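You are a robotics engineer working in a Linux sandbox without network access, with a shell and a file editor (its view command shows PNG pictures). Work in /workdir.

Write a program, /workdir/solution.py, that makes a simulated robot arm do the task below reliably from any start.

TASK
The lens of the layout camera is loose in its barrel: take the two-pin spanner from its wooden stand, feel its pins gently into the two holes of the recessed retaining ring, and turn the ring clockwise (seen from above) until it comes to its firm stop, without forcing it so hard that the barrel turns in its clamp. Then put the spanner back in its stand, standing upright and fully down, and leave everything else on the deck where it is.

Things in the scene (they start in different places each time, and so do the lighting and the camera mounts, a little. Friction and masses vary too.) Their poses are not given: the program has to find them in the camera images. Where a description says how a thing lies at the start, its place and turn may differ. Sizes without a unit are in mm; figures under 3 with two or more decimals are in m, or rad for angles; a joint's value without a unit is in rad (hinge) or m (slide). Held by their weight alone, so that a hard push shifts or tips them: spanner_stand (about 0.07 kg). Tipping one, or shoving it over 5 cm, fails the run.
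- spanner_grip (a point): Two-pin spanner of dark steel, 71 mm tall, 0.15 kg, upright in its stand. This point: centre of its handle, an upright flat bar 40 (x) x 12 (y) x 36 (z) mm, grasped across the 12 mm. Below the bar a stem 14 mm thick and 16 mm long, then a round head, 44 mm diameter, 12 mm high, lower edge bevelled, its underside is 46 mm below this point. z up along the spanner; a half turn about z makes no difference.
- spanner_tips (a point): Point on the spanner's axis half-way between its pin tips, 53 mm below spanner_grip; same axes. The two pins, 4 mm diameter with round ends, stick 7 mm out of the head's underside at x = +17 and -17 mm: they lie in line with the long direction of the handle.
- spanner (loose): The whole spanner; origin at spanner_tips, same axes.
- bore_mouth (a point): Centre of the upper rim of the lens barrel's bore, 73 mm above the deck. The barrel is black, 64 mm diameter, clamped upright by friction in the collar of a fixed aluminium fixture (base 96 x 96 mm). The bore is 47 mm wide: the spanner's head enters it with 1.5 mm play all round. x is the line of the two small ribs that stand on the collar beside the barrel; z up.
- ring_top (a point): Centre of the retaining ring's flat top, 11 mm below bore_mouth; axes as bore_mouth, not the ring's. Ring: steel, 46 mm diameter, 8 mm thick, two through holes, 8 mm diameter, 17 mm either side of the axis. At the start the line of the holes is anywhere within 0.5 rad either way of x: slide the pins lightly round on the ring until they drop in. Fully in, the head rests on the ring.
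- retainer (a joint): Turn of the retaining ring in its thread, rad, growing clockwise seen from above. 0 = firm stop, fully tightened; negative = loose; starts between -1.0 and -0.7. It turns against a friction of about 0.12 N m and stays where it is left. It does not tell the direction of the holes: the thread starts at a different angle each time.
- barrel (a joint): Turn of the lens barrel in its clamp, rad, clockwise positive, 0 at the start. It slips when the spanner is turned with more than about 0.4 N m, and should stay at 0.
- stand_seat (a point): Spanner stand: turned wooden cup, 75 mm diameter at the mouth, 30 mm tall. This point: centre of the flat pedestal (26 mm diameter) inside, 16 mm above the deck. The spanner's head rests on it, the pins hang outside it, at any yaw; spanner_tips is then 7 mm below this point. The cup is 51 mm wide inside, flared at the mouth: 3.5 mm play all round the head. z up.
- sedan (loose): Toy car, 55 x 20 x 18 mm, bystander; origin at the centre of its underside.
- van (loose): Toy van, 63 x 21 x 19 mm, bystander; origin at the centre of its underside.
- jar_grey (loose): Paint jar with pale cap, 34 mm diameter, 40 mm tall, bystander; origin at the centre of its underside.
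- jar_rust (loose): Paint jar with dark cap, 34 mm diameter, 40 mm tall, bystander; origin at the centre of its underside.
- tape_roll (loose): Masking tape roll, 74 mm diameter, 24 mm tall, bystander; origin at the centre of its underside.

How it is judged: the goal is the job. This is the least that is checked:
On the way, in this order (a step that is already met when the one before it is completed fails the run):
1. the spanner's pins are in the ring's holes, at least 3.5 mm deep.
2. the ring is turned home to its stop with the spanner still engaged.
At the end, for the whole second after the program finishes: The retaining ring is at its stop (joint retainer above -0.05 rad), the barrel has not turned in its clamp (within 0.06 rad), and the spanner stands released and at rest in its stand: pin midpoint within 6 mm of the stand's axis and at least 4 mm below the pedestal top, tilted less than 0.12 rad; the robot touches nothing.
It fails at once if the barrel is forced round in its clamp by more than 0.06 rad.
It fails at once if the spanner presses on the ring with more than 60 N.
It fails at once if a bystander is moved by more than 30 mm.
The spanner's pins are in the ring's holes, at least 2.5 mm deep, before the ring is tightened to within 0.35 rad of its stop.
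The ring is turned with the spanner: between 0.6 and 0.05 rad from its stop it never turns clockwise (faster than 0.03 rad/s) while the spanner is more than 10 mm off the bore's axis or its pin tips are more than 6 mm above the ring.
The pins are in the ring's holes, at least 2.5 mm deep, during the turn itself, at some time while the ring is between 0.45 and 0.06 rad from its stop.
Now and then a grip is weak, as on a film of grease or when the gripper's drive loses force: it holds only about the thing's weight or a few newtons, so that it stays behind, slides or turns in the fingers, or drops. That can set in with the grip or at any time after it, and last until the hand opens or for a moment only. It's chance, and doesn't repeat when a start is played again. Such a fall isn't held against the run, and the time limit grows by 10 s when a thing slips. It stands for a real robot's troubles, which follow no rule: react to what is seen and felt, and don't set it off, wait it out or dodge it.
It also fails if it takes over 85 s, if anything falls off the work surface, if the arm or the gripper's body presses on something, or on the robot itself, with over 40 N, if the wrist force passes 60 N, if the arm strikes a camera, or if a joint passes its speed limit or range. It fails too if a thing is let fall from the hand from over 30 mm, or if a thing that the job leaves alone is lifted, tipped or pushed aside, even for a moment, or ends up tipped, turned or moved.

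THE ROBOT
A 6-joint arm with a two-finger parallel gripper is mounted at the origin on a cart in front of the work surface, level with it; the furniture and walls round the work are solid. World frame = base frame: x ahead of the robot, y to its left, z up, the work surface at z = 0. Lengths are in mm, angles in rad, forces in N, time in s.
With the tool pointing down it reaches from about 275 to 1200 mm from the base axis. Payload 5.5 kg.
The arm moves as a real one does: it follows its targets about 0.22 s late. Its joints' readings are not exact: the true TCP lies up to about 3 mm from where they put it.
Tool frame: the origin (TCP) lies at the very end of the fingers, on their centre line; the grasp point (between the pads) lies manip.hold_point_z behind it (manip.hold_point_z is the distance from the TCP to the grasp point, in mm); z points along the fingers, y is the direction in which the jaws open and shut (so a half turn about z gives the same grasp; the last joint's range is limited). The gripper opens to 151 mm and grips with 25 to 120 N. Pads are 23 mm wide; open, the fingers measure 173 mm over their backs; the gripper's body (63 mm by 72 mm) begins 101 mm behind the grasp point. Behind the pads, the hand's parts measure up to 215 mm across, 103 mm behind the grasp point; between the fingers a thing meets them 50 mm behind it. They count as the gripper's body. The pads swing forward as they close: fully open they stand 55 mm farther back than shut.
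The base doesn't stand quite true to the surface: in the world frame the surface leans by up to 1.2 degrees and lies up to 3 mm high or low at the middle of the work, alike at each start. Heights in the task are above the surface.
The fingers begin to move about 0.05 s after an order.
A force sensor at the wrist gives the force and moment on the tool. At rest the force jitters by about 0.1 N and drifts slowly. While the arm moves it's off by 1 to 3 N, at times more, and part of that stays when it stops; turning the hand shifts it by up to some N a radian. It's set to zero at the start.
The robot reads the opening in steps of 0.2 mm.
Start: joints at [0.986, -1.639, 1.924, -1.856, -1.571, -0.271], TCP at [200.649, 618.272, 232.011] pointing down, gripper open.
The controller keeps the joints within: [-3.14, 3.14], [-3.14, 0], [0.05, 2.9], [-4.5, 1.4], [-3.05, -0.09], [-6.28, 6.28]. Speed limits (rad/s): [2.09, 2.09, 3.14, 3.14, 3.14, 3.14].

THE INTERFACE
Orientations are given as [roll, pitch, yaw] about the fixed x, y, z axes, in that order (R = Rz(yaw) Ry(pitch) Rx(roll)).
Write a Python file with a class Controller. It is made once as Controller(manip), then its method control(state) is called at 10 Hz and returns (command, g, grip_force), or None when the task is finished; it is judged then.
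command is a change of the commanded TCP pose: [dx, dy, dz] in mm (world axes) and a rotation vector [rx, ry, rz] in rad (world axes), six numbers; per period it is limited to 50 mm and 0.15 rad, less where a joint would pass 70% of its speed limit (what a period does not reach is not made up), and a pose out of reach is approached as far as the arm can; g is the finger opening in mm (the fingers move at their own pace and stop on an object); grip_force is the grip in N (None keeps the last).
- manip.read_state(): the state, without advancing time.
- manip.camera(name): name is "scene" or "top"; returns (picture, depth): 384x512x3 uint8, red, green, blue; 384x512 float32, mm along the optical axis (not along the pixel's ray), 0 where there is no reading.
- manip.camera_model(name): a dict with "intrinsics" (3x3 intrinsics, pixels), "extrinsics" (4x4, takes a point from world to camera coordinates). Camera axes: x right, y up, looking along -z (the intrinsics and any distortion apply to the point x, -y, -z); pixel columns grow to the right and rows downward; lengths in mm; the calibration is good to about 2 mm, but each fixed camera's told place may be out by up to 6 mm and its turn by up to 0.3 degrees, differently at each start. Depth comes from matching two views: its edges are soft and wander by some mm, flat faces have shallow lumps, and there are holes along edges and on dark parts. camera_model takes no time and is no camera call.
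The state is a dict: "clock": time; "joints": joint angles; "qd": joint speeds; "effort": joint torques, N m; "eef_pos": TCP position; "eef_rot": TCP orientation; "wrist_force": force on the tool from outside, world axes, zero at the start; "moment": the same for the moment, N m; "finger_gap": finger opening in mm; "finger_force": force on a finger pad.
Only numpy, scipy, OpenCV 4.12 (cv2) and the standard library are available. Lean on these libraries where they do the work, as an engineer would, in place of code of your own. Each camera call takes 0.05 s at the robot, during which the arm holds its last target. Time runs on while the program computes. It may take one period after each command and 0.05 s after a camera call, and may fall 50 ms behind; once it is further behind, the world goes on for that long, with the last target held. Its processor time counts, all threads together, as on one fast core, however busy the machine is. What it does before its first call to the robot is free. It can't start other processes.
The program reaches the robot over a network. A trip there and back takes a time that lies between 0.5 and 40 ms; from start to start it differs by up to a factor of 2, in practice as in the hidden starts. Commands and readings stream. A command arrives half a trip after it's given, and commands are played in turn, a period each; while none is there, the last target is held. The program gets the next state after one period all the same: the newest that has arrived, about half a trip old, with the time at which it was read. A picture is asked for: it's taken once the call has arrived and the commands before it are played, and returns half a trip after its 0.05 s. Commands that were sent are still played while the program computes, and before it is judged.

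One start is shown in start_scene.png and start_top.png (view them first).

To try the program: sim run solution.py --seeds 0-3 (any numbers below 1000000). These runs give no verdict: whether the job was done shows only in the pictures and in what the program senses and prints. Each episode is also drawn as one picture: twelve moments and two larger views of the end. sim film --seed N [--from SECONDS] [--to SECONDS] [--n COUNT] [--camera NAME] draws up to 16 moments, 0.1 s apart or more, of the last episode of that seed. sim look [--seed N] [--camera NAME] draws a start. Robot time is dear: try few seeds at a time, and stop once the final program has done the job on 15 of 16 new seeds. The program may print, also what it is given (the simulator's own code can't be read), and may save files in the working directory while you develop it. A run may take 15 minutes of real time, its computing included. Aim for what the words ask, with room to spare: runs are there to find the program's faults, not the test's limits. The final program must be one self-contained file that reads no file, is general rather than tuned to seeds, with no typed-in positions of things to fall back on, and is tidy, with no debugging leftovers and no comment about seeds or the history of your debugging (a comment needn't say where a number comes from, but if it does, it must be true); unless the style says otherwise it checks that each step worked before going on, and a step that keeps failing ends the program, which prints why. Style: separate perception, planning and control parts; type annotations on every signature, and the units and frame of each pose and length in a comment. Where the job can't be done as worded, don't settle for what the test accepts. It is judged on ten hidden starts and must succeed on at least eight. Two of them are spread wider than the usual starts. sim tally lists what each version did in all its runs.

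View /workdir/start_scene.png

View /workdir/start_top.png

```bash
cd /workdir; ls -la; sim --help; sim run --help; nproc; python3 -V; python3 -c "import matplotlib; print(matplotlib.__version__)"
```

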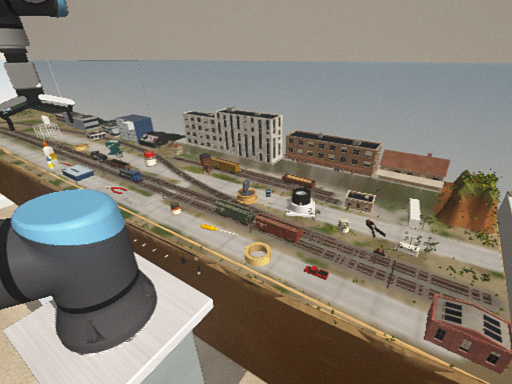

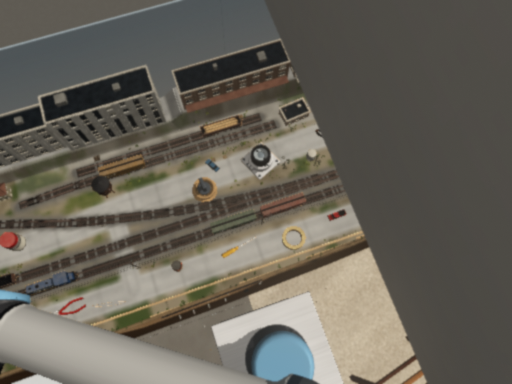

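```text
total 592
drwxr-xr-x  3 agent agent   4096 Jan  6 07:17 .
drwxr-xr-x 23 root  root    4096 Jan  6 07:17 ..
drwxr-xr-x  2 agent agent   4096 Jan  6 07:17 pics
-rw-r--r--  1 agent agent 364059 Jan  1  1970 start_scene.png
-rw-r--r--  1 agent agent 228242 Jan  1  1970 start_top.png
usage: sim [-h] {run,look,film,tally} ...

positional arguments:
  {run,look,film,tally}

options:
  -h, --help            show this help message and exit
usage: sim run [-h] [--seeds SEEDS] [--film] program

positional arguments:
  program

options:
  -h, --help     show this help message and exit
  --seeds SEEDS
  --film
4
Python 3.13.15
Traceback (most recent call last):
  File "<string>", line 1, in <module>
    import matplotlib; print(matplotlib.__version__)
    ^^^^^^^^^^^^^^^^^
ModuleNotFoundError: No module named 'matplotlib'
```

```bash
cd /workdir; mkdir -p dev data; cat > dev/grab.py <<'E'
import numpy as np, pickle, time, os
class Controller:
    def __init__(s, m):
        s.m=m
    def control(s, st):
        m=s.m
        d={'st':st,'hold':m.hold_point_z}
        for c in ('scene','top'):
            d[c]=[m.camera(c) for _ in range(4)]
            d[c+'_m']=m.camera_model(c)
        n=len(os.listdir('/workdir/data'))
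        pickle.dump(d,open(f'/workdir/data/g{n}.pkl','wb'))
        print(n, st, m.hold_point_z, d['scene_m'], d['top_m'], [a for a in dir(m) if a[0]!='_'])
        return None
E
sim run dev/grab.py --seeds 0-0; ls data pics; sim look --help
```

```text
seed 0: ran (1.97 s)
  peaks (forces smoothed over 0.04 s; joint_speed as a share of its limit): {'wrist_N': 0.04, 'joint_speed': 0.0}
  printed:
    0 {'clock': 0.0, 'joints': array([ 0.98599286, -1.63870378,  1.92421367, -1.85629736, -1.57080105,
           -0.27101871]), 'qd': array([ 0.00065492, -0.00010868, -0.00082499, -0.00073471, -0.00031167,
           -0.00018357]), 'effort': array([ 1.00491775e+00, -4.11863935e+01, -4.69903689e+01, -4.49808318e+00,
            2.66653032e-02,  2.81659596e-03]), 'eef_pos': array([200.64893604, 618.2633441 , 232.00379344]), 'eef_rot': array([3.14159047e+00, 9.79806559e-06, 1.25701157e+00]), 'wrist_force': array([0., 0., 0.]), 'moment': array([-6.73817462e-05, -9.48082696e-04,  5.73505083e-04]), 'finger_force': 0.0, 'finger_gap': 150.72} 18.0 {'intrinsics': array([[267.60074075,   0.        , 262.17514916],
           [  0.        , 267.60074075, 195.5876515 ],
           [  0.        ,   0.        ,   1.        ]]), 'extrinsics': array([[ 5.74613361e-01, -8.18110697e-01, -2.26797626e-02,
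            -3.41953546e+02],
           [ 3.93591688e-01,  2.51936704e-01,  8.84089068e-01,
            -2.22465600e+02],
           [-7.17568859e-01, -5.16935957e-01,  4.66767767e-01,
            -5.79330052e+02],
           [ 0.00000000e+00,  0.00000000e+00,  0.00000000e+00,
             1.00000000e+00]])} {'intrinsics': array([[428.83439144,   0.        , 250.64687162],
           [  0.        , 428.83439144, 194.68660532],
           [  0.        ,   0.        ,   1.        ]]), 'extrinsics': array([[-3.69087490e-01, -9.29344153e-01, -9.68860748e-03,
             1.23920141e+02],
           [ 8.84508163e-01, -3.54443335e-01,  3.03340124e-01,
            -4.78519907e+02],
           [-2.85341433e-01,  1.03389393e-01,  9.52833091e-01,
            -1.23780712e+03],
           [ 0.00000000e+00,  0.00000000e+00,  0.00000000e+00,
             1.00000000e+00]])} ['Unreachable', 'camera', 'camera_model', 'hold_point_z', 'read_state']
1 run
data:
g0.pkl

pics:
usage: sim look [-h] [--seed SEED] [--camera CAMERA]

options:
  -h, --help       show this help message and exit
  --seed SEED
  --camera CAMERA
```

```bash
cd /workdir; sed -i 's/print(n, st.*/print(n)/' dev/grab.py; cat > /tmp/e.py <<'E'
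s=open('/workdir/dev/grab.py').read()
s=s.replace("n=len(os.listdir('/workdir/data'))","n=int(abs(d['top_m']['extrinsics'][0,3])*1000)")
open('/workdir/dev/grab.py','w').write(s)
E
python3 /tmp/e.py; sim run dev/grab.py --seeds 1-11 | tee /tmp/o.txt; ls data pics
```

```text
seed 1: ran (2.0 s)
  peaks (forces smoothed over 0.04 s; joint_speed as a share of its limit): {'wrist_N': 0.04, 'joint_speed': 0.0}
  printed:
    135177
seed 2: ran (1.92 s)
  peaks (forces smoothed over 0.04 s; joint_speed as a share of its limit): {'wrist_N': 0.04, 'joint_speed': 0.0}
  printed:
    121164
seed 3: ran (1.99 s)
  peaks (forces smoothed over 0.04 s; joint_speed as a share of its limit): {'wrist_N': 0.04, 'joint_speed': 0.0}
  printed:
    110099
seed 4: ran (1.98 s)
  peaks (forces smoothed over 0.04 s; joint_speed as a share of its limit): {'wrist_N': 0.04, 'joint_speed': 0.0}
  printed:
    130638
seed 5: ran (1.99 s)
  peaks (forces smoothed over 0.04 s; joint_speed as a share of its limit): {'wrist_N': 0.04, 'joint_speed': 0.0}
  printed:
    113773
seed 6: ran (2.02 s)
  peaks (forces smoothed over 0.04 s; joint_speed as a share of its limit): {'wrist_N': 0.04, 'joint_speed': 0.0}
  printed:
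    77365
seed 7: ran (1.89 s)
  peaks (forces smoothed over 0.04 s; joint_speed as a share of its limit): {'wrist_N': 0.04, 'joint_speed': 0.0}
  printed:
    149700
seed 8: ran (1.95 s)
  peaks (forces smoothed over 0.04 s; joint_speed as a share of its limit): {'wrist_N': 0.04, 'joint_speed': 0.0}
  printed:
    127147
seed 9: ran (1.93 s)
  peaks (forces smoothed over 0.04 s; joint_speed as a share of its limit): {'wrist_N': 0.04, 'joint_speed': 0.0}
  printed:
    89649
seed 10: ran (2.02 s)
  peaks (forces smoothed over 0.04 s; joint_speed as a share of its limit): {'wrist_N': 0.04, 'joint_speed': 0.0}
  printed:
    132367
seed 11: ran (2.02 s)
  peaks (forces smoothed over 0.04 s; joint_speed as a share of its limit): {'wrist_N': 0.04, 'joint_speed': 0.0}
  printed:
    95641
11 run
data:
g0.pkl
g110099.pkl
g113773.pkl
g121164.pkl
g127147.pkl
g130638.pkl
g132367.pkl
g135177.pkl
g149700.pkl
g77365.pkl
g89649.pkl
g95641.pkl

pics:
```

```bash
cd /workdir; i=1; for n in $(grep -E '^    [0-9]+$' /tmp/o.txt); do mv data/g$n.pkl data/g$i.pkl; i=$((i+1)); done
cat > dev/v.py <<'E'
import pickle,numpy as np,cv2
def load(i): return pickle.load(open(f'/workdir/data/g{i}.pkl','rb'))
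def cloud(depth,m):
    K=m['intrinsics'];E=np.linalg.inv(m['extrinsics'])
    v,u=np.mgrid[:384,:512]
    p=np.stack([(u-K[0,2])/K[0,0]*depth,-(v-K[1,2])/K[1,1]*depth,-depth],-1)
    return p@E[:3,:3].T+E[:3,3]
def proj(P,m):
    K=m['intrinsics'];E=m['extrinsics']
    p=P@E[:3,:3].T+E[:3,3]
    return np.stack([K[0,2]+K[0,0]*p[...,0]/-p[...,2],K[1,2]+K[1,1]*p[...,1]/p[...,2]],-1)
if __name__=='__main__':
  for c in ('top','scene'):
    ims=[load(i)[c][0][0][...,::-1] for i in range(12)]
    cv2.imwrite(f'/tmp/{c}.png',np.vstack([np.hstack(ims[r*4:r*4+4]) for r in range(3)]))
    for i in range(12):
        d=load(i); print(c,np.linalg.inv(d[c+'_m']['extrinsics'])[:3,3].round(),d[c+'_m']['intrinsics'].ravel()[[0,2,5]].round(1),d[c+'_m'].keys())
E
python3 dev/v.py
```

View /tmp/top.png

View /tmp/scene.png

```text
top [ 116.   74. 1326.] [428.8 250.6 194.7] dict_keys(['intrinsics', 'extrinsics'])
top [ 116.   63. 1321.] [428.8 250.6 194.7] dict_keys(['intrinsics', 'extrinsics'])
top [ 101.   55. 1350.] [428.8 250.6 194.7] dict_keys(['intrinsics', 'extrinsics'])
top [ 117.   55. 1345.] [428.8 250.6 194.7] dict_keys(['intrinsics', 'extrinsics'])
top [ 118.   61. 1318.] [428.8 250.6 194.7] dict_keys(['intrinsics', 'extrinsics'])
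top [  92.   61. 1347.] [428.8 250.6 194.7] dict_keys(['intrinsics', 'extrinsics'])
top [ 100.   42. 1348.] [428.8 250.6 194.7] dict_keys(['intrinsics', 'extrinsics'])
top [ 117.   72. 1318.] [428.8 250.6 194.7] dict_keys(['intrinsics', 'extrinsics'])
top [  91.   68. 1339.] [428.8 250.6 194.7] dict_keys(['intrinsics', 'extrinsics'])
top [  89.   56. 1345.] [428.8 250.6 194.7] dict_keys(['intrinsics', 'extrinsics'])
top [ 104.   57. 1351.] [428.8 250.6 194.7] dict_keys(['intrinsics', 'extrinsics'])
top [  93.   60. 1319.] [428.8 250.6 194.7] dict_keys(['intrinsics', 'extrinsics'])
scene [-132. -523.  459.] [267.6 262.2 195.6] dict_keys(['intrinsics', 'extrinsics'])
scene [-116. -505.  462.] [267.6 262.2 195.6] dict_keys(['intrinsics', 'extrinsics'])
scene [-136. -524.  468.] [267.6 262.2 195.6] dict_keys(['intrinsics', 'extrinsics'])
scene [-127. -512.  472.] [267.6 262.2 195.6] dict_keys(['intrinsics', 'extrinsics'])
scene [-121. -501.  484.] [267.6 262.2 195.6] dict_keys(['intrinsics', 'extrinsics'])
scene [-125. -496.  461.] [267.6 262.2 195.6] dict_keys(['intrinsics', 'extrinsics'])
scene [-114. -495.  485.] [267.6 262.2 195.6] dict_keys(['intrinsics', 'extrinsics'])
scene [-146. -517.  456.] [267.6 262.2 195.6] dict_keys(['intrinsics', 'extrinsics'])
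scene [-147. -504.  479.] [267.6 262.2 195.6] dict_keys(['intrinsics', 'extrinsics'])
scene [-135. -491.  460.] [267.6 262.2 195.6] dict_keys(['intrinsics', 'extrinsics'])
scene [-145. -502.  458.] [267.6 262.2 195.6] dict_keys(['intrinsics', 'extrinsics'])
scene [-145. -500.  480.] [267.6 262.2 195.6] dict_keys(['intrinsics', 'extrinsics'])
```

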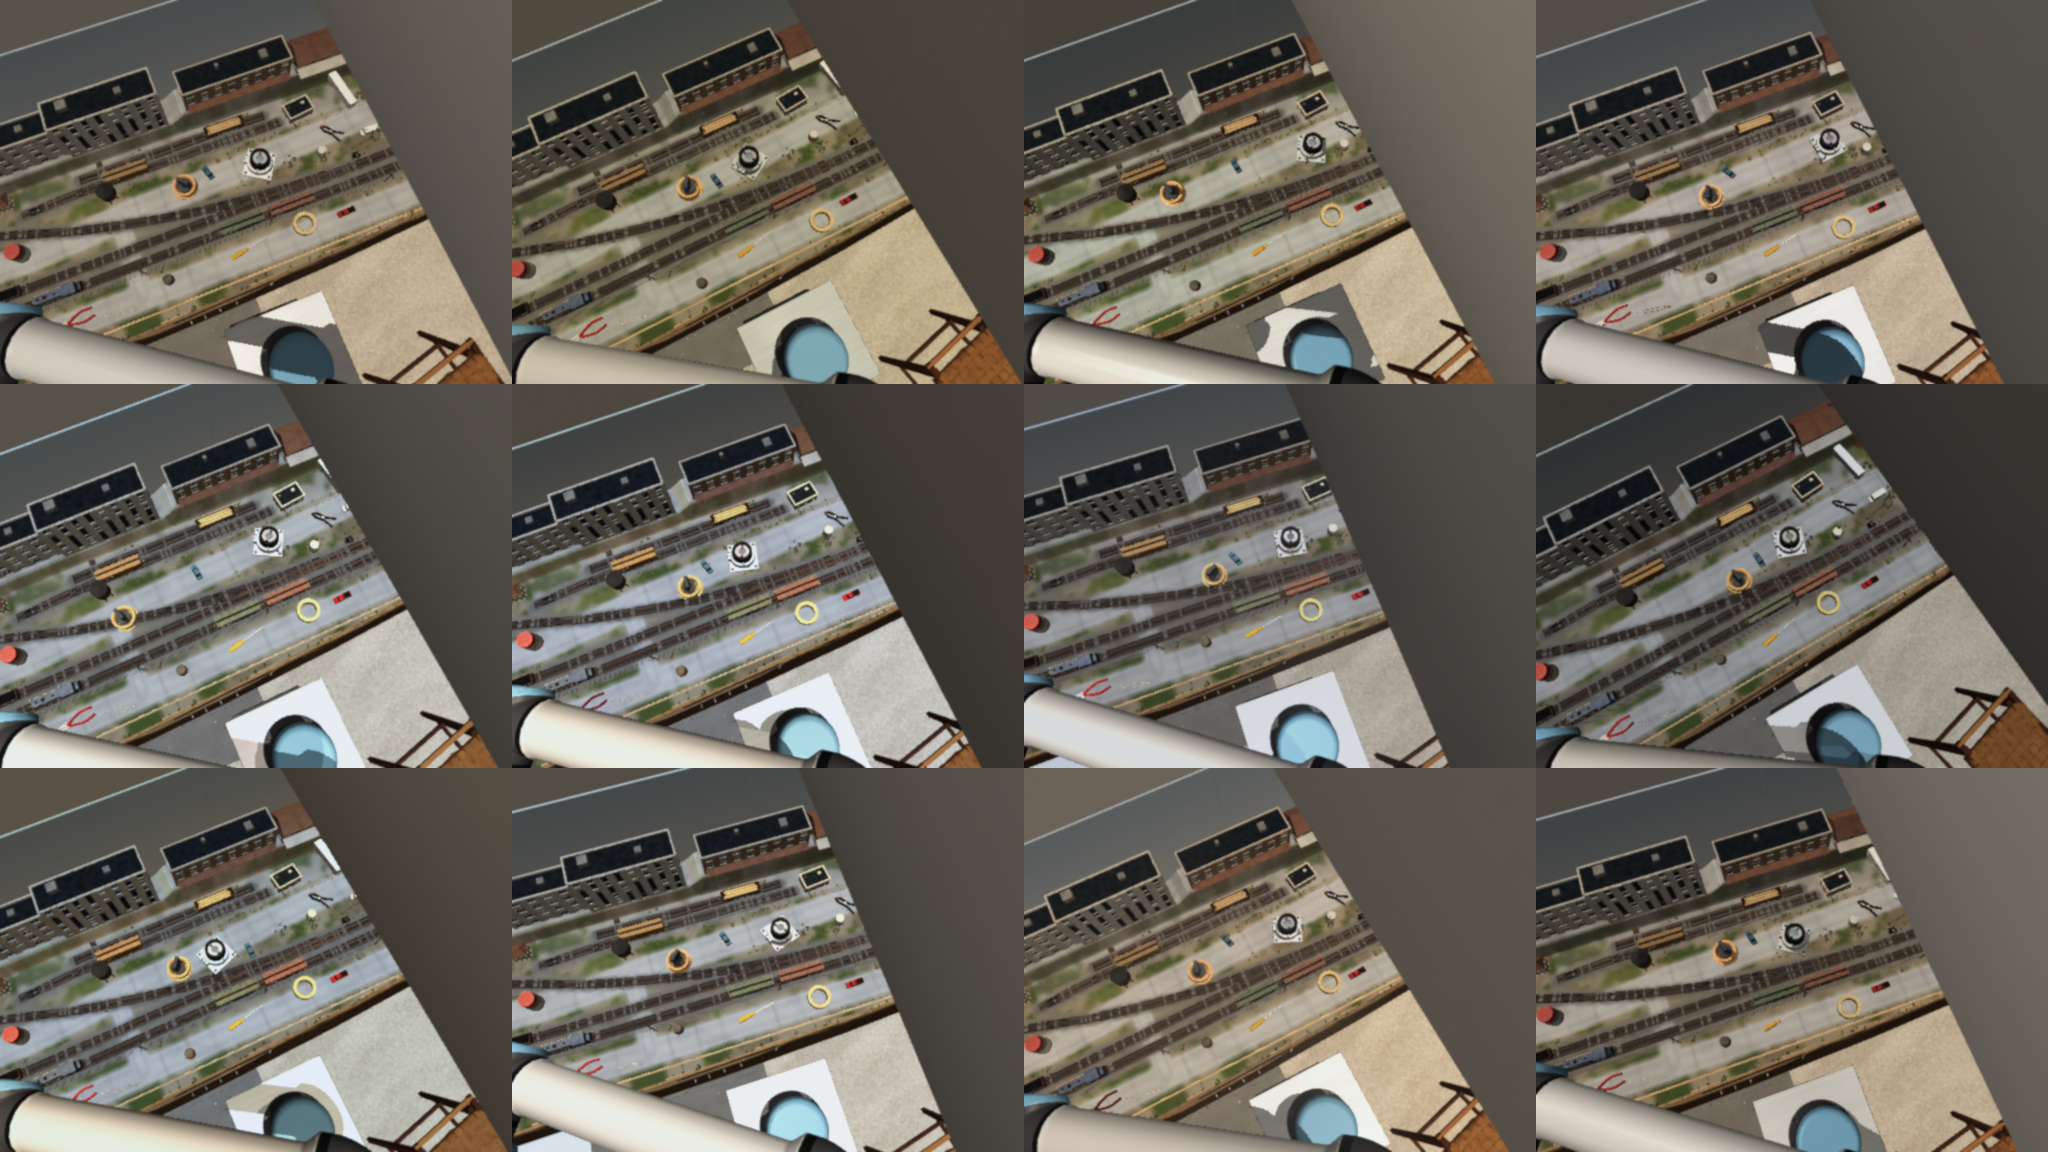

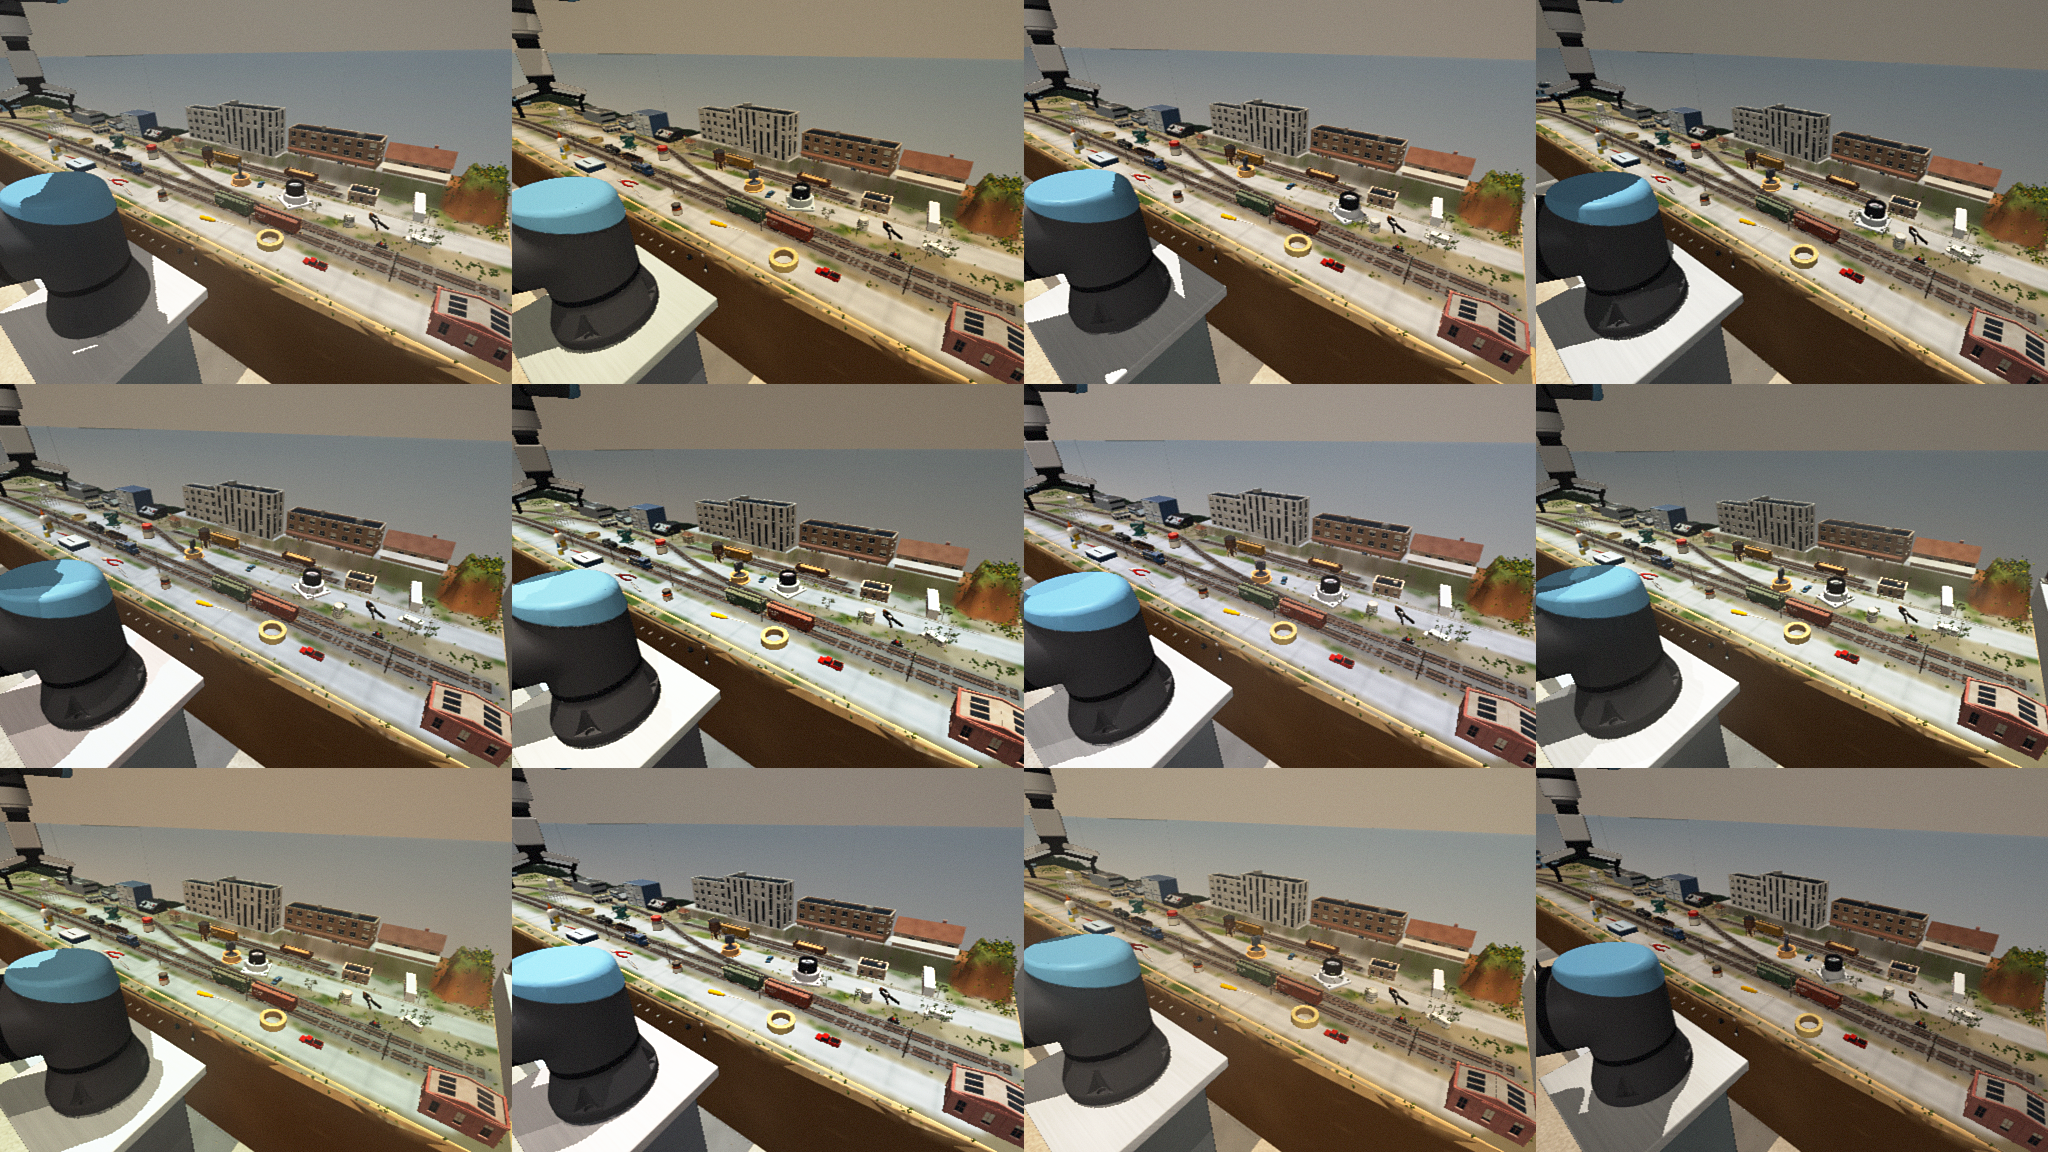

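```bash
cd /workdir; cat > dev/v2.py <<'E'
from v import *
out=[]
for c in ('top','scene'):
    d=load(0); dep=np.stack([x[1] for x in d[c]]); 
    dep[dep==0]=np.nan
    print(c,np.nanmedian(np.nanstd(dep,0)), np.std([x[0].astype(float) for x in d[c]],0).mean())
    P=cloud(np.nanmedian(dep,0),d[c+'_m'])
    z=P[...,2]
    im=cv2.applyColorMap(np.clip(np.nan_to_num((z+20)*2),0,255).astype(np.uint8),cv2.COLORMAP_TURBO); im[np.isnan(z)]=0
    out.append(cv2.resize(im,None,fx=2,fy=2,interpolation=0))
    if c=='top': print(P[160,260],P[186,185],P[222,304])
cv2.imwrite('/tmp/a.png',np.hstack(out))
E
python3 dev/v2.py 2>/dev/null
```

View /tmp/a.png

```text
top 1.91698 0.3382394076501644
[ 589.51631536 -133.33089323   64.85554819] [602.6949569  116.43114311  46.53056728] [ 3.65212413e+02 -1.94075559e+02 -2.31820087e-01]
scene 1.2379389 2.3045064887137467
```

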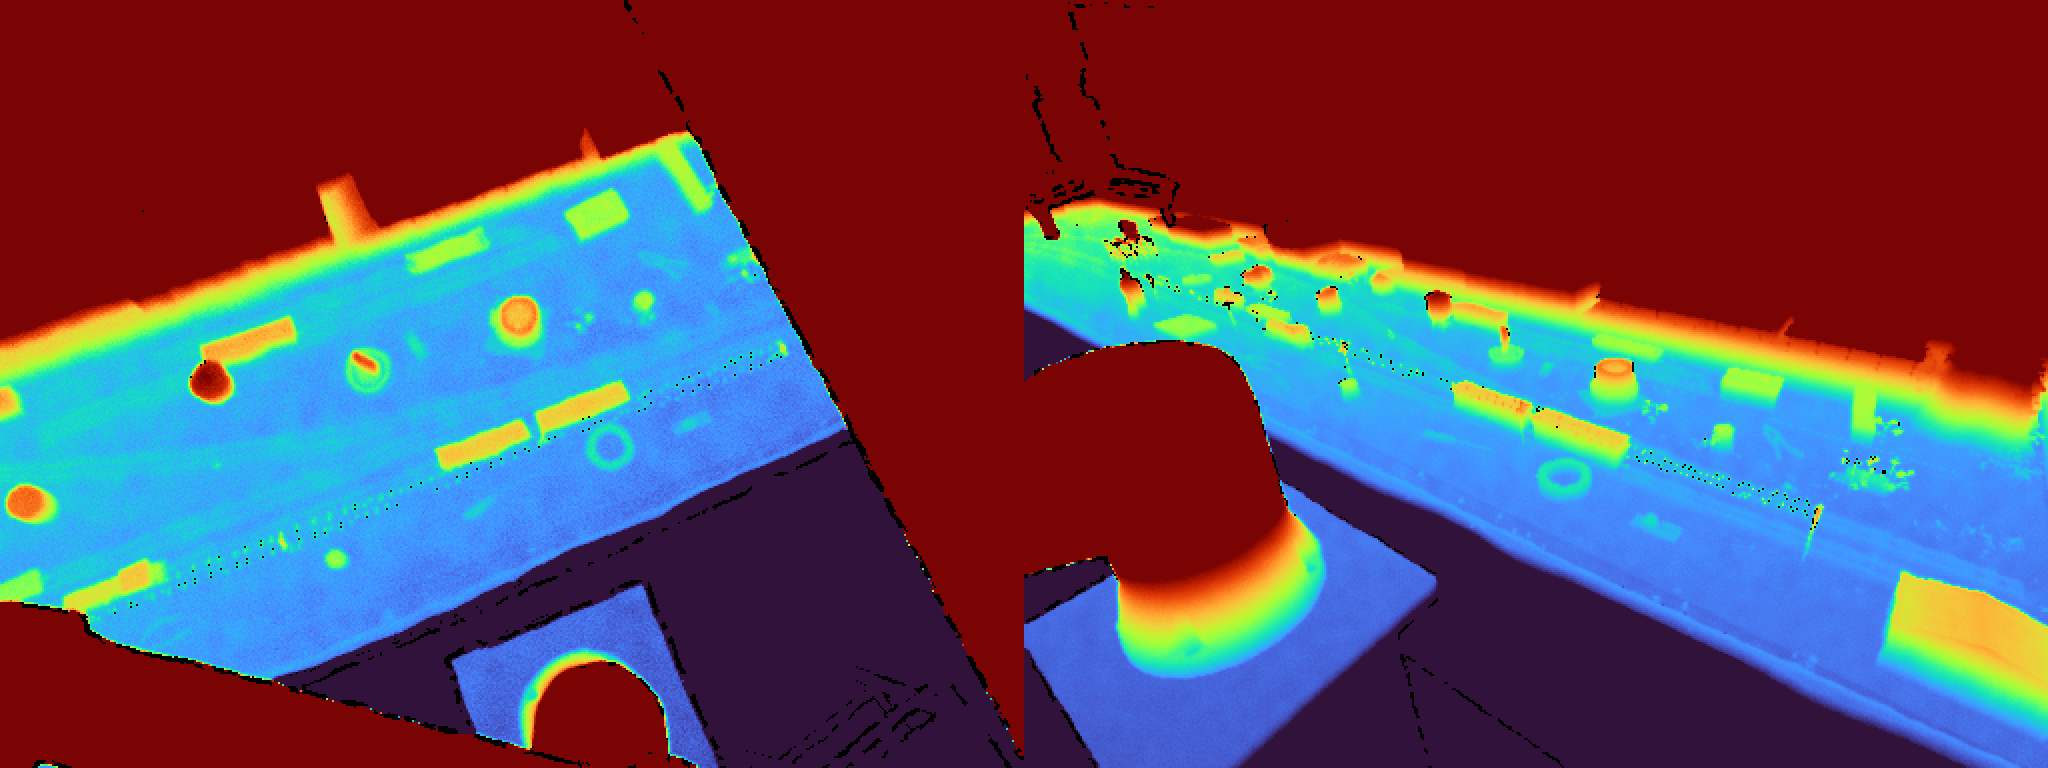

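```bash
cd /workdir; cat > dev/v3.py <<'E'
from v import *
import warnings; warnings.simplefilter('ignore')
st=[(185,186),(177,188),(148,193),(175,196),(124,233),(178,202),(190,190),(203,196),(154,198),(166,192),(176,204),(188,183)]
fx=[(260,160),(237,158),(289,146),(293,141),(269,155),(230,169),(267,156),(254,155),(190,184),(268,162),(263,157),(258,167)]
for name,L in (('st',st),('fx',fx)):
  cols=[]
  for i in range(12):
    d=load(i); col=[]
    for c in ('top','scene'):
        dep=np.stack([x[1] for x in d[c]]); dep[dep==0]=np.nan
        P=cloud(np.nanmedian(dep,0),d[c+'_m']); rgb=np.mean([x[0] for x in d[c]],0).astype(np.uint8)[...,::-1]
        s=(abs(P[...,0]-500)<200)&(abs(P[...,1])<500)&(abs(P[...,2])<25); Q=P[s]; A=np.c_[Q[:,0]-550,Q[:,1],np.ones(len(Q))]; k=np.ones(len(Q),bool)
        for t in (10,5,3,2,2,2):
            co=np.linalg.lstsq(A[k],Q[k,2],rcond=None)[0]; k=abs(A@co-Q[:,2])<t
        if c=='top': X=P[L[i][1],L[i][0]].copy(); X[2]=45
        if name=='st':print(i,c,co.round(4),X.round())
        else: print(X.round())
        u,v=proj(X,d[c+'_m']).round().astype(int)
        z=P[...,2]-co[0]*(P[...,0]-550)-co[1]*P[...,1]-co[2]
        im=cv2.applyColorMap(np.clip(np.nan_to_num((z+5)*2.8),0,255).astype(np.uint8),cv2.COLORMAP_TURBO); im[np.isnan(z)]=0
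        r=22
        col+= [cv2.resize(rgb[v-r:v+r,u-r:u+r],None,fx=6,fy=6,interpolation=cv2.INTER_CUBIC),cv2.resize(im[v-r:v+r,u-r:u+r],None,fx=6,fy=6,interpolation=0)]
    cols.append(np.hstack(col))
  cv2.imwrite(f'/tmp/{name}.png',np.hstack([np.vstack(cols[:6]),np.vstack(cols[6:])]))
E
python3 dev/v3.py
```

View /tmp/st.png

View /tmp/fx.png

```text
0 top [1.4000e-02 5.5000e-03 7.8335e+00] [603. 116.  45.]
0 scene [0.0129 0.011  7.9236] [603. 116.  45.]
1 top [0.0142 0.0091 3.0649] [591. 115.  45.]
1 scene [0.0183 0.0098 5.3163] [591. 115.  45.]
2 top [1.600e-02 7.800e-03 9.483e+00] [612. 219.  45.]
2 scene [0.018  0.0114 4.9617] [612. 219.  45.]
3 top [1.25000e-02 2.30000e-03 1.12919e+01] [567. 145.  45.]
3 scene [1.9000e-02 3.4000e-03 3.9333e+00] [567. 145.  45.]
4 top [0.0117 0.0063 3.5166] [545. 311.  45.]
4 scene [0.015  0.006  5.6607] [545. 311.  45.]
5 top [ 0.0143  0.0056 -0.7013] [564. 141.  45.]
5 scene [0.0157 0.0045 3.6861] [564. 141.  45.]
6 top [1.5100e-02 2.6000e-03 8.9361e+00] [555.  93.  45.]
6 scene [1.9800e-02 6.5000e-03 8.5387e+00] [555.  93.  45.]
7 top [1.8900e-02 6.4000e-03 8.5845e+00] [543.  30.  45.]
7 scene [0.0154 0.0078 3.8375] [543.  30.  45.]
8 top [0.0144 0.007  5.4063] [629. 198.  45.]
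8 scene [2.1800e-02 4.1000e-03 6.0084e+00] [629. 198.  45.]
9 top [1.5900e-02 5.3000e-03 6.7118e+00] [585. 192.  45.]
9 scene [0.0193 0.0108 9.1414] [585. 192.  45.]
10 top [ 0.0138  0.0105 -0.7757] [571. 125.  45.]
10 scene [1.880e-02 9.500e-03 9.991e+00] [571. 125.  45.]
11 top [0.0116 0.0055 3.4584] [600. 101.  45.]
11 scene [0.0144 0.0051 2.4516] [600. 101.  45.]
[ 590. -133.   45.]
[ 590. -133.   45.]
[589. -95.  45.]
[589. -95.  45.]
[ 580. -255.   45.]
[ 580. -255.   45.]
[ 591. -271.   45.]
[ 591. -271.   45.]
[ 592. -192.   45.]
[ 592. -192.   45.]
[594. -53.  45.]
[594. -53.  45.]
[ 576. -176.   45.]
[ 576. -176.   45.]
[ 582. -173.   45.]
[ 582. -173.   45.]
[626.  73.  45.]
[626.  73.  45.]
[ 576. -148.   45.]
[ 576. -148.   45.]
[ 578. -193.   45.]
[ 578. -193.   45.]
[ 573. -124.   45.]
[ 573. -124.   45.]
```

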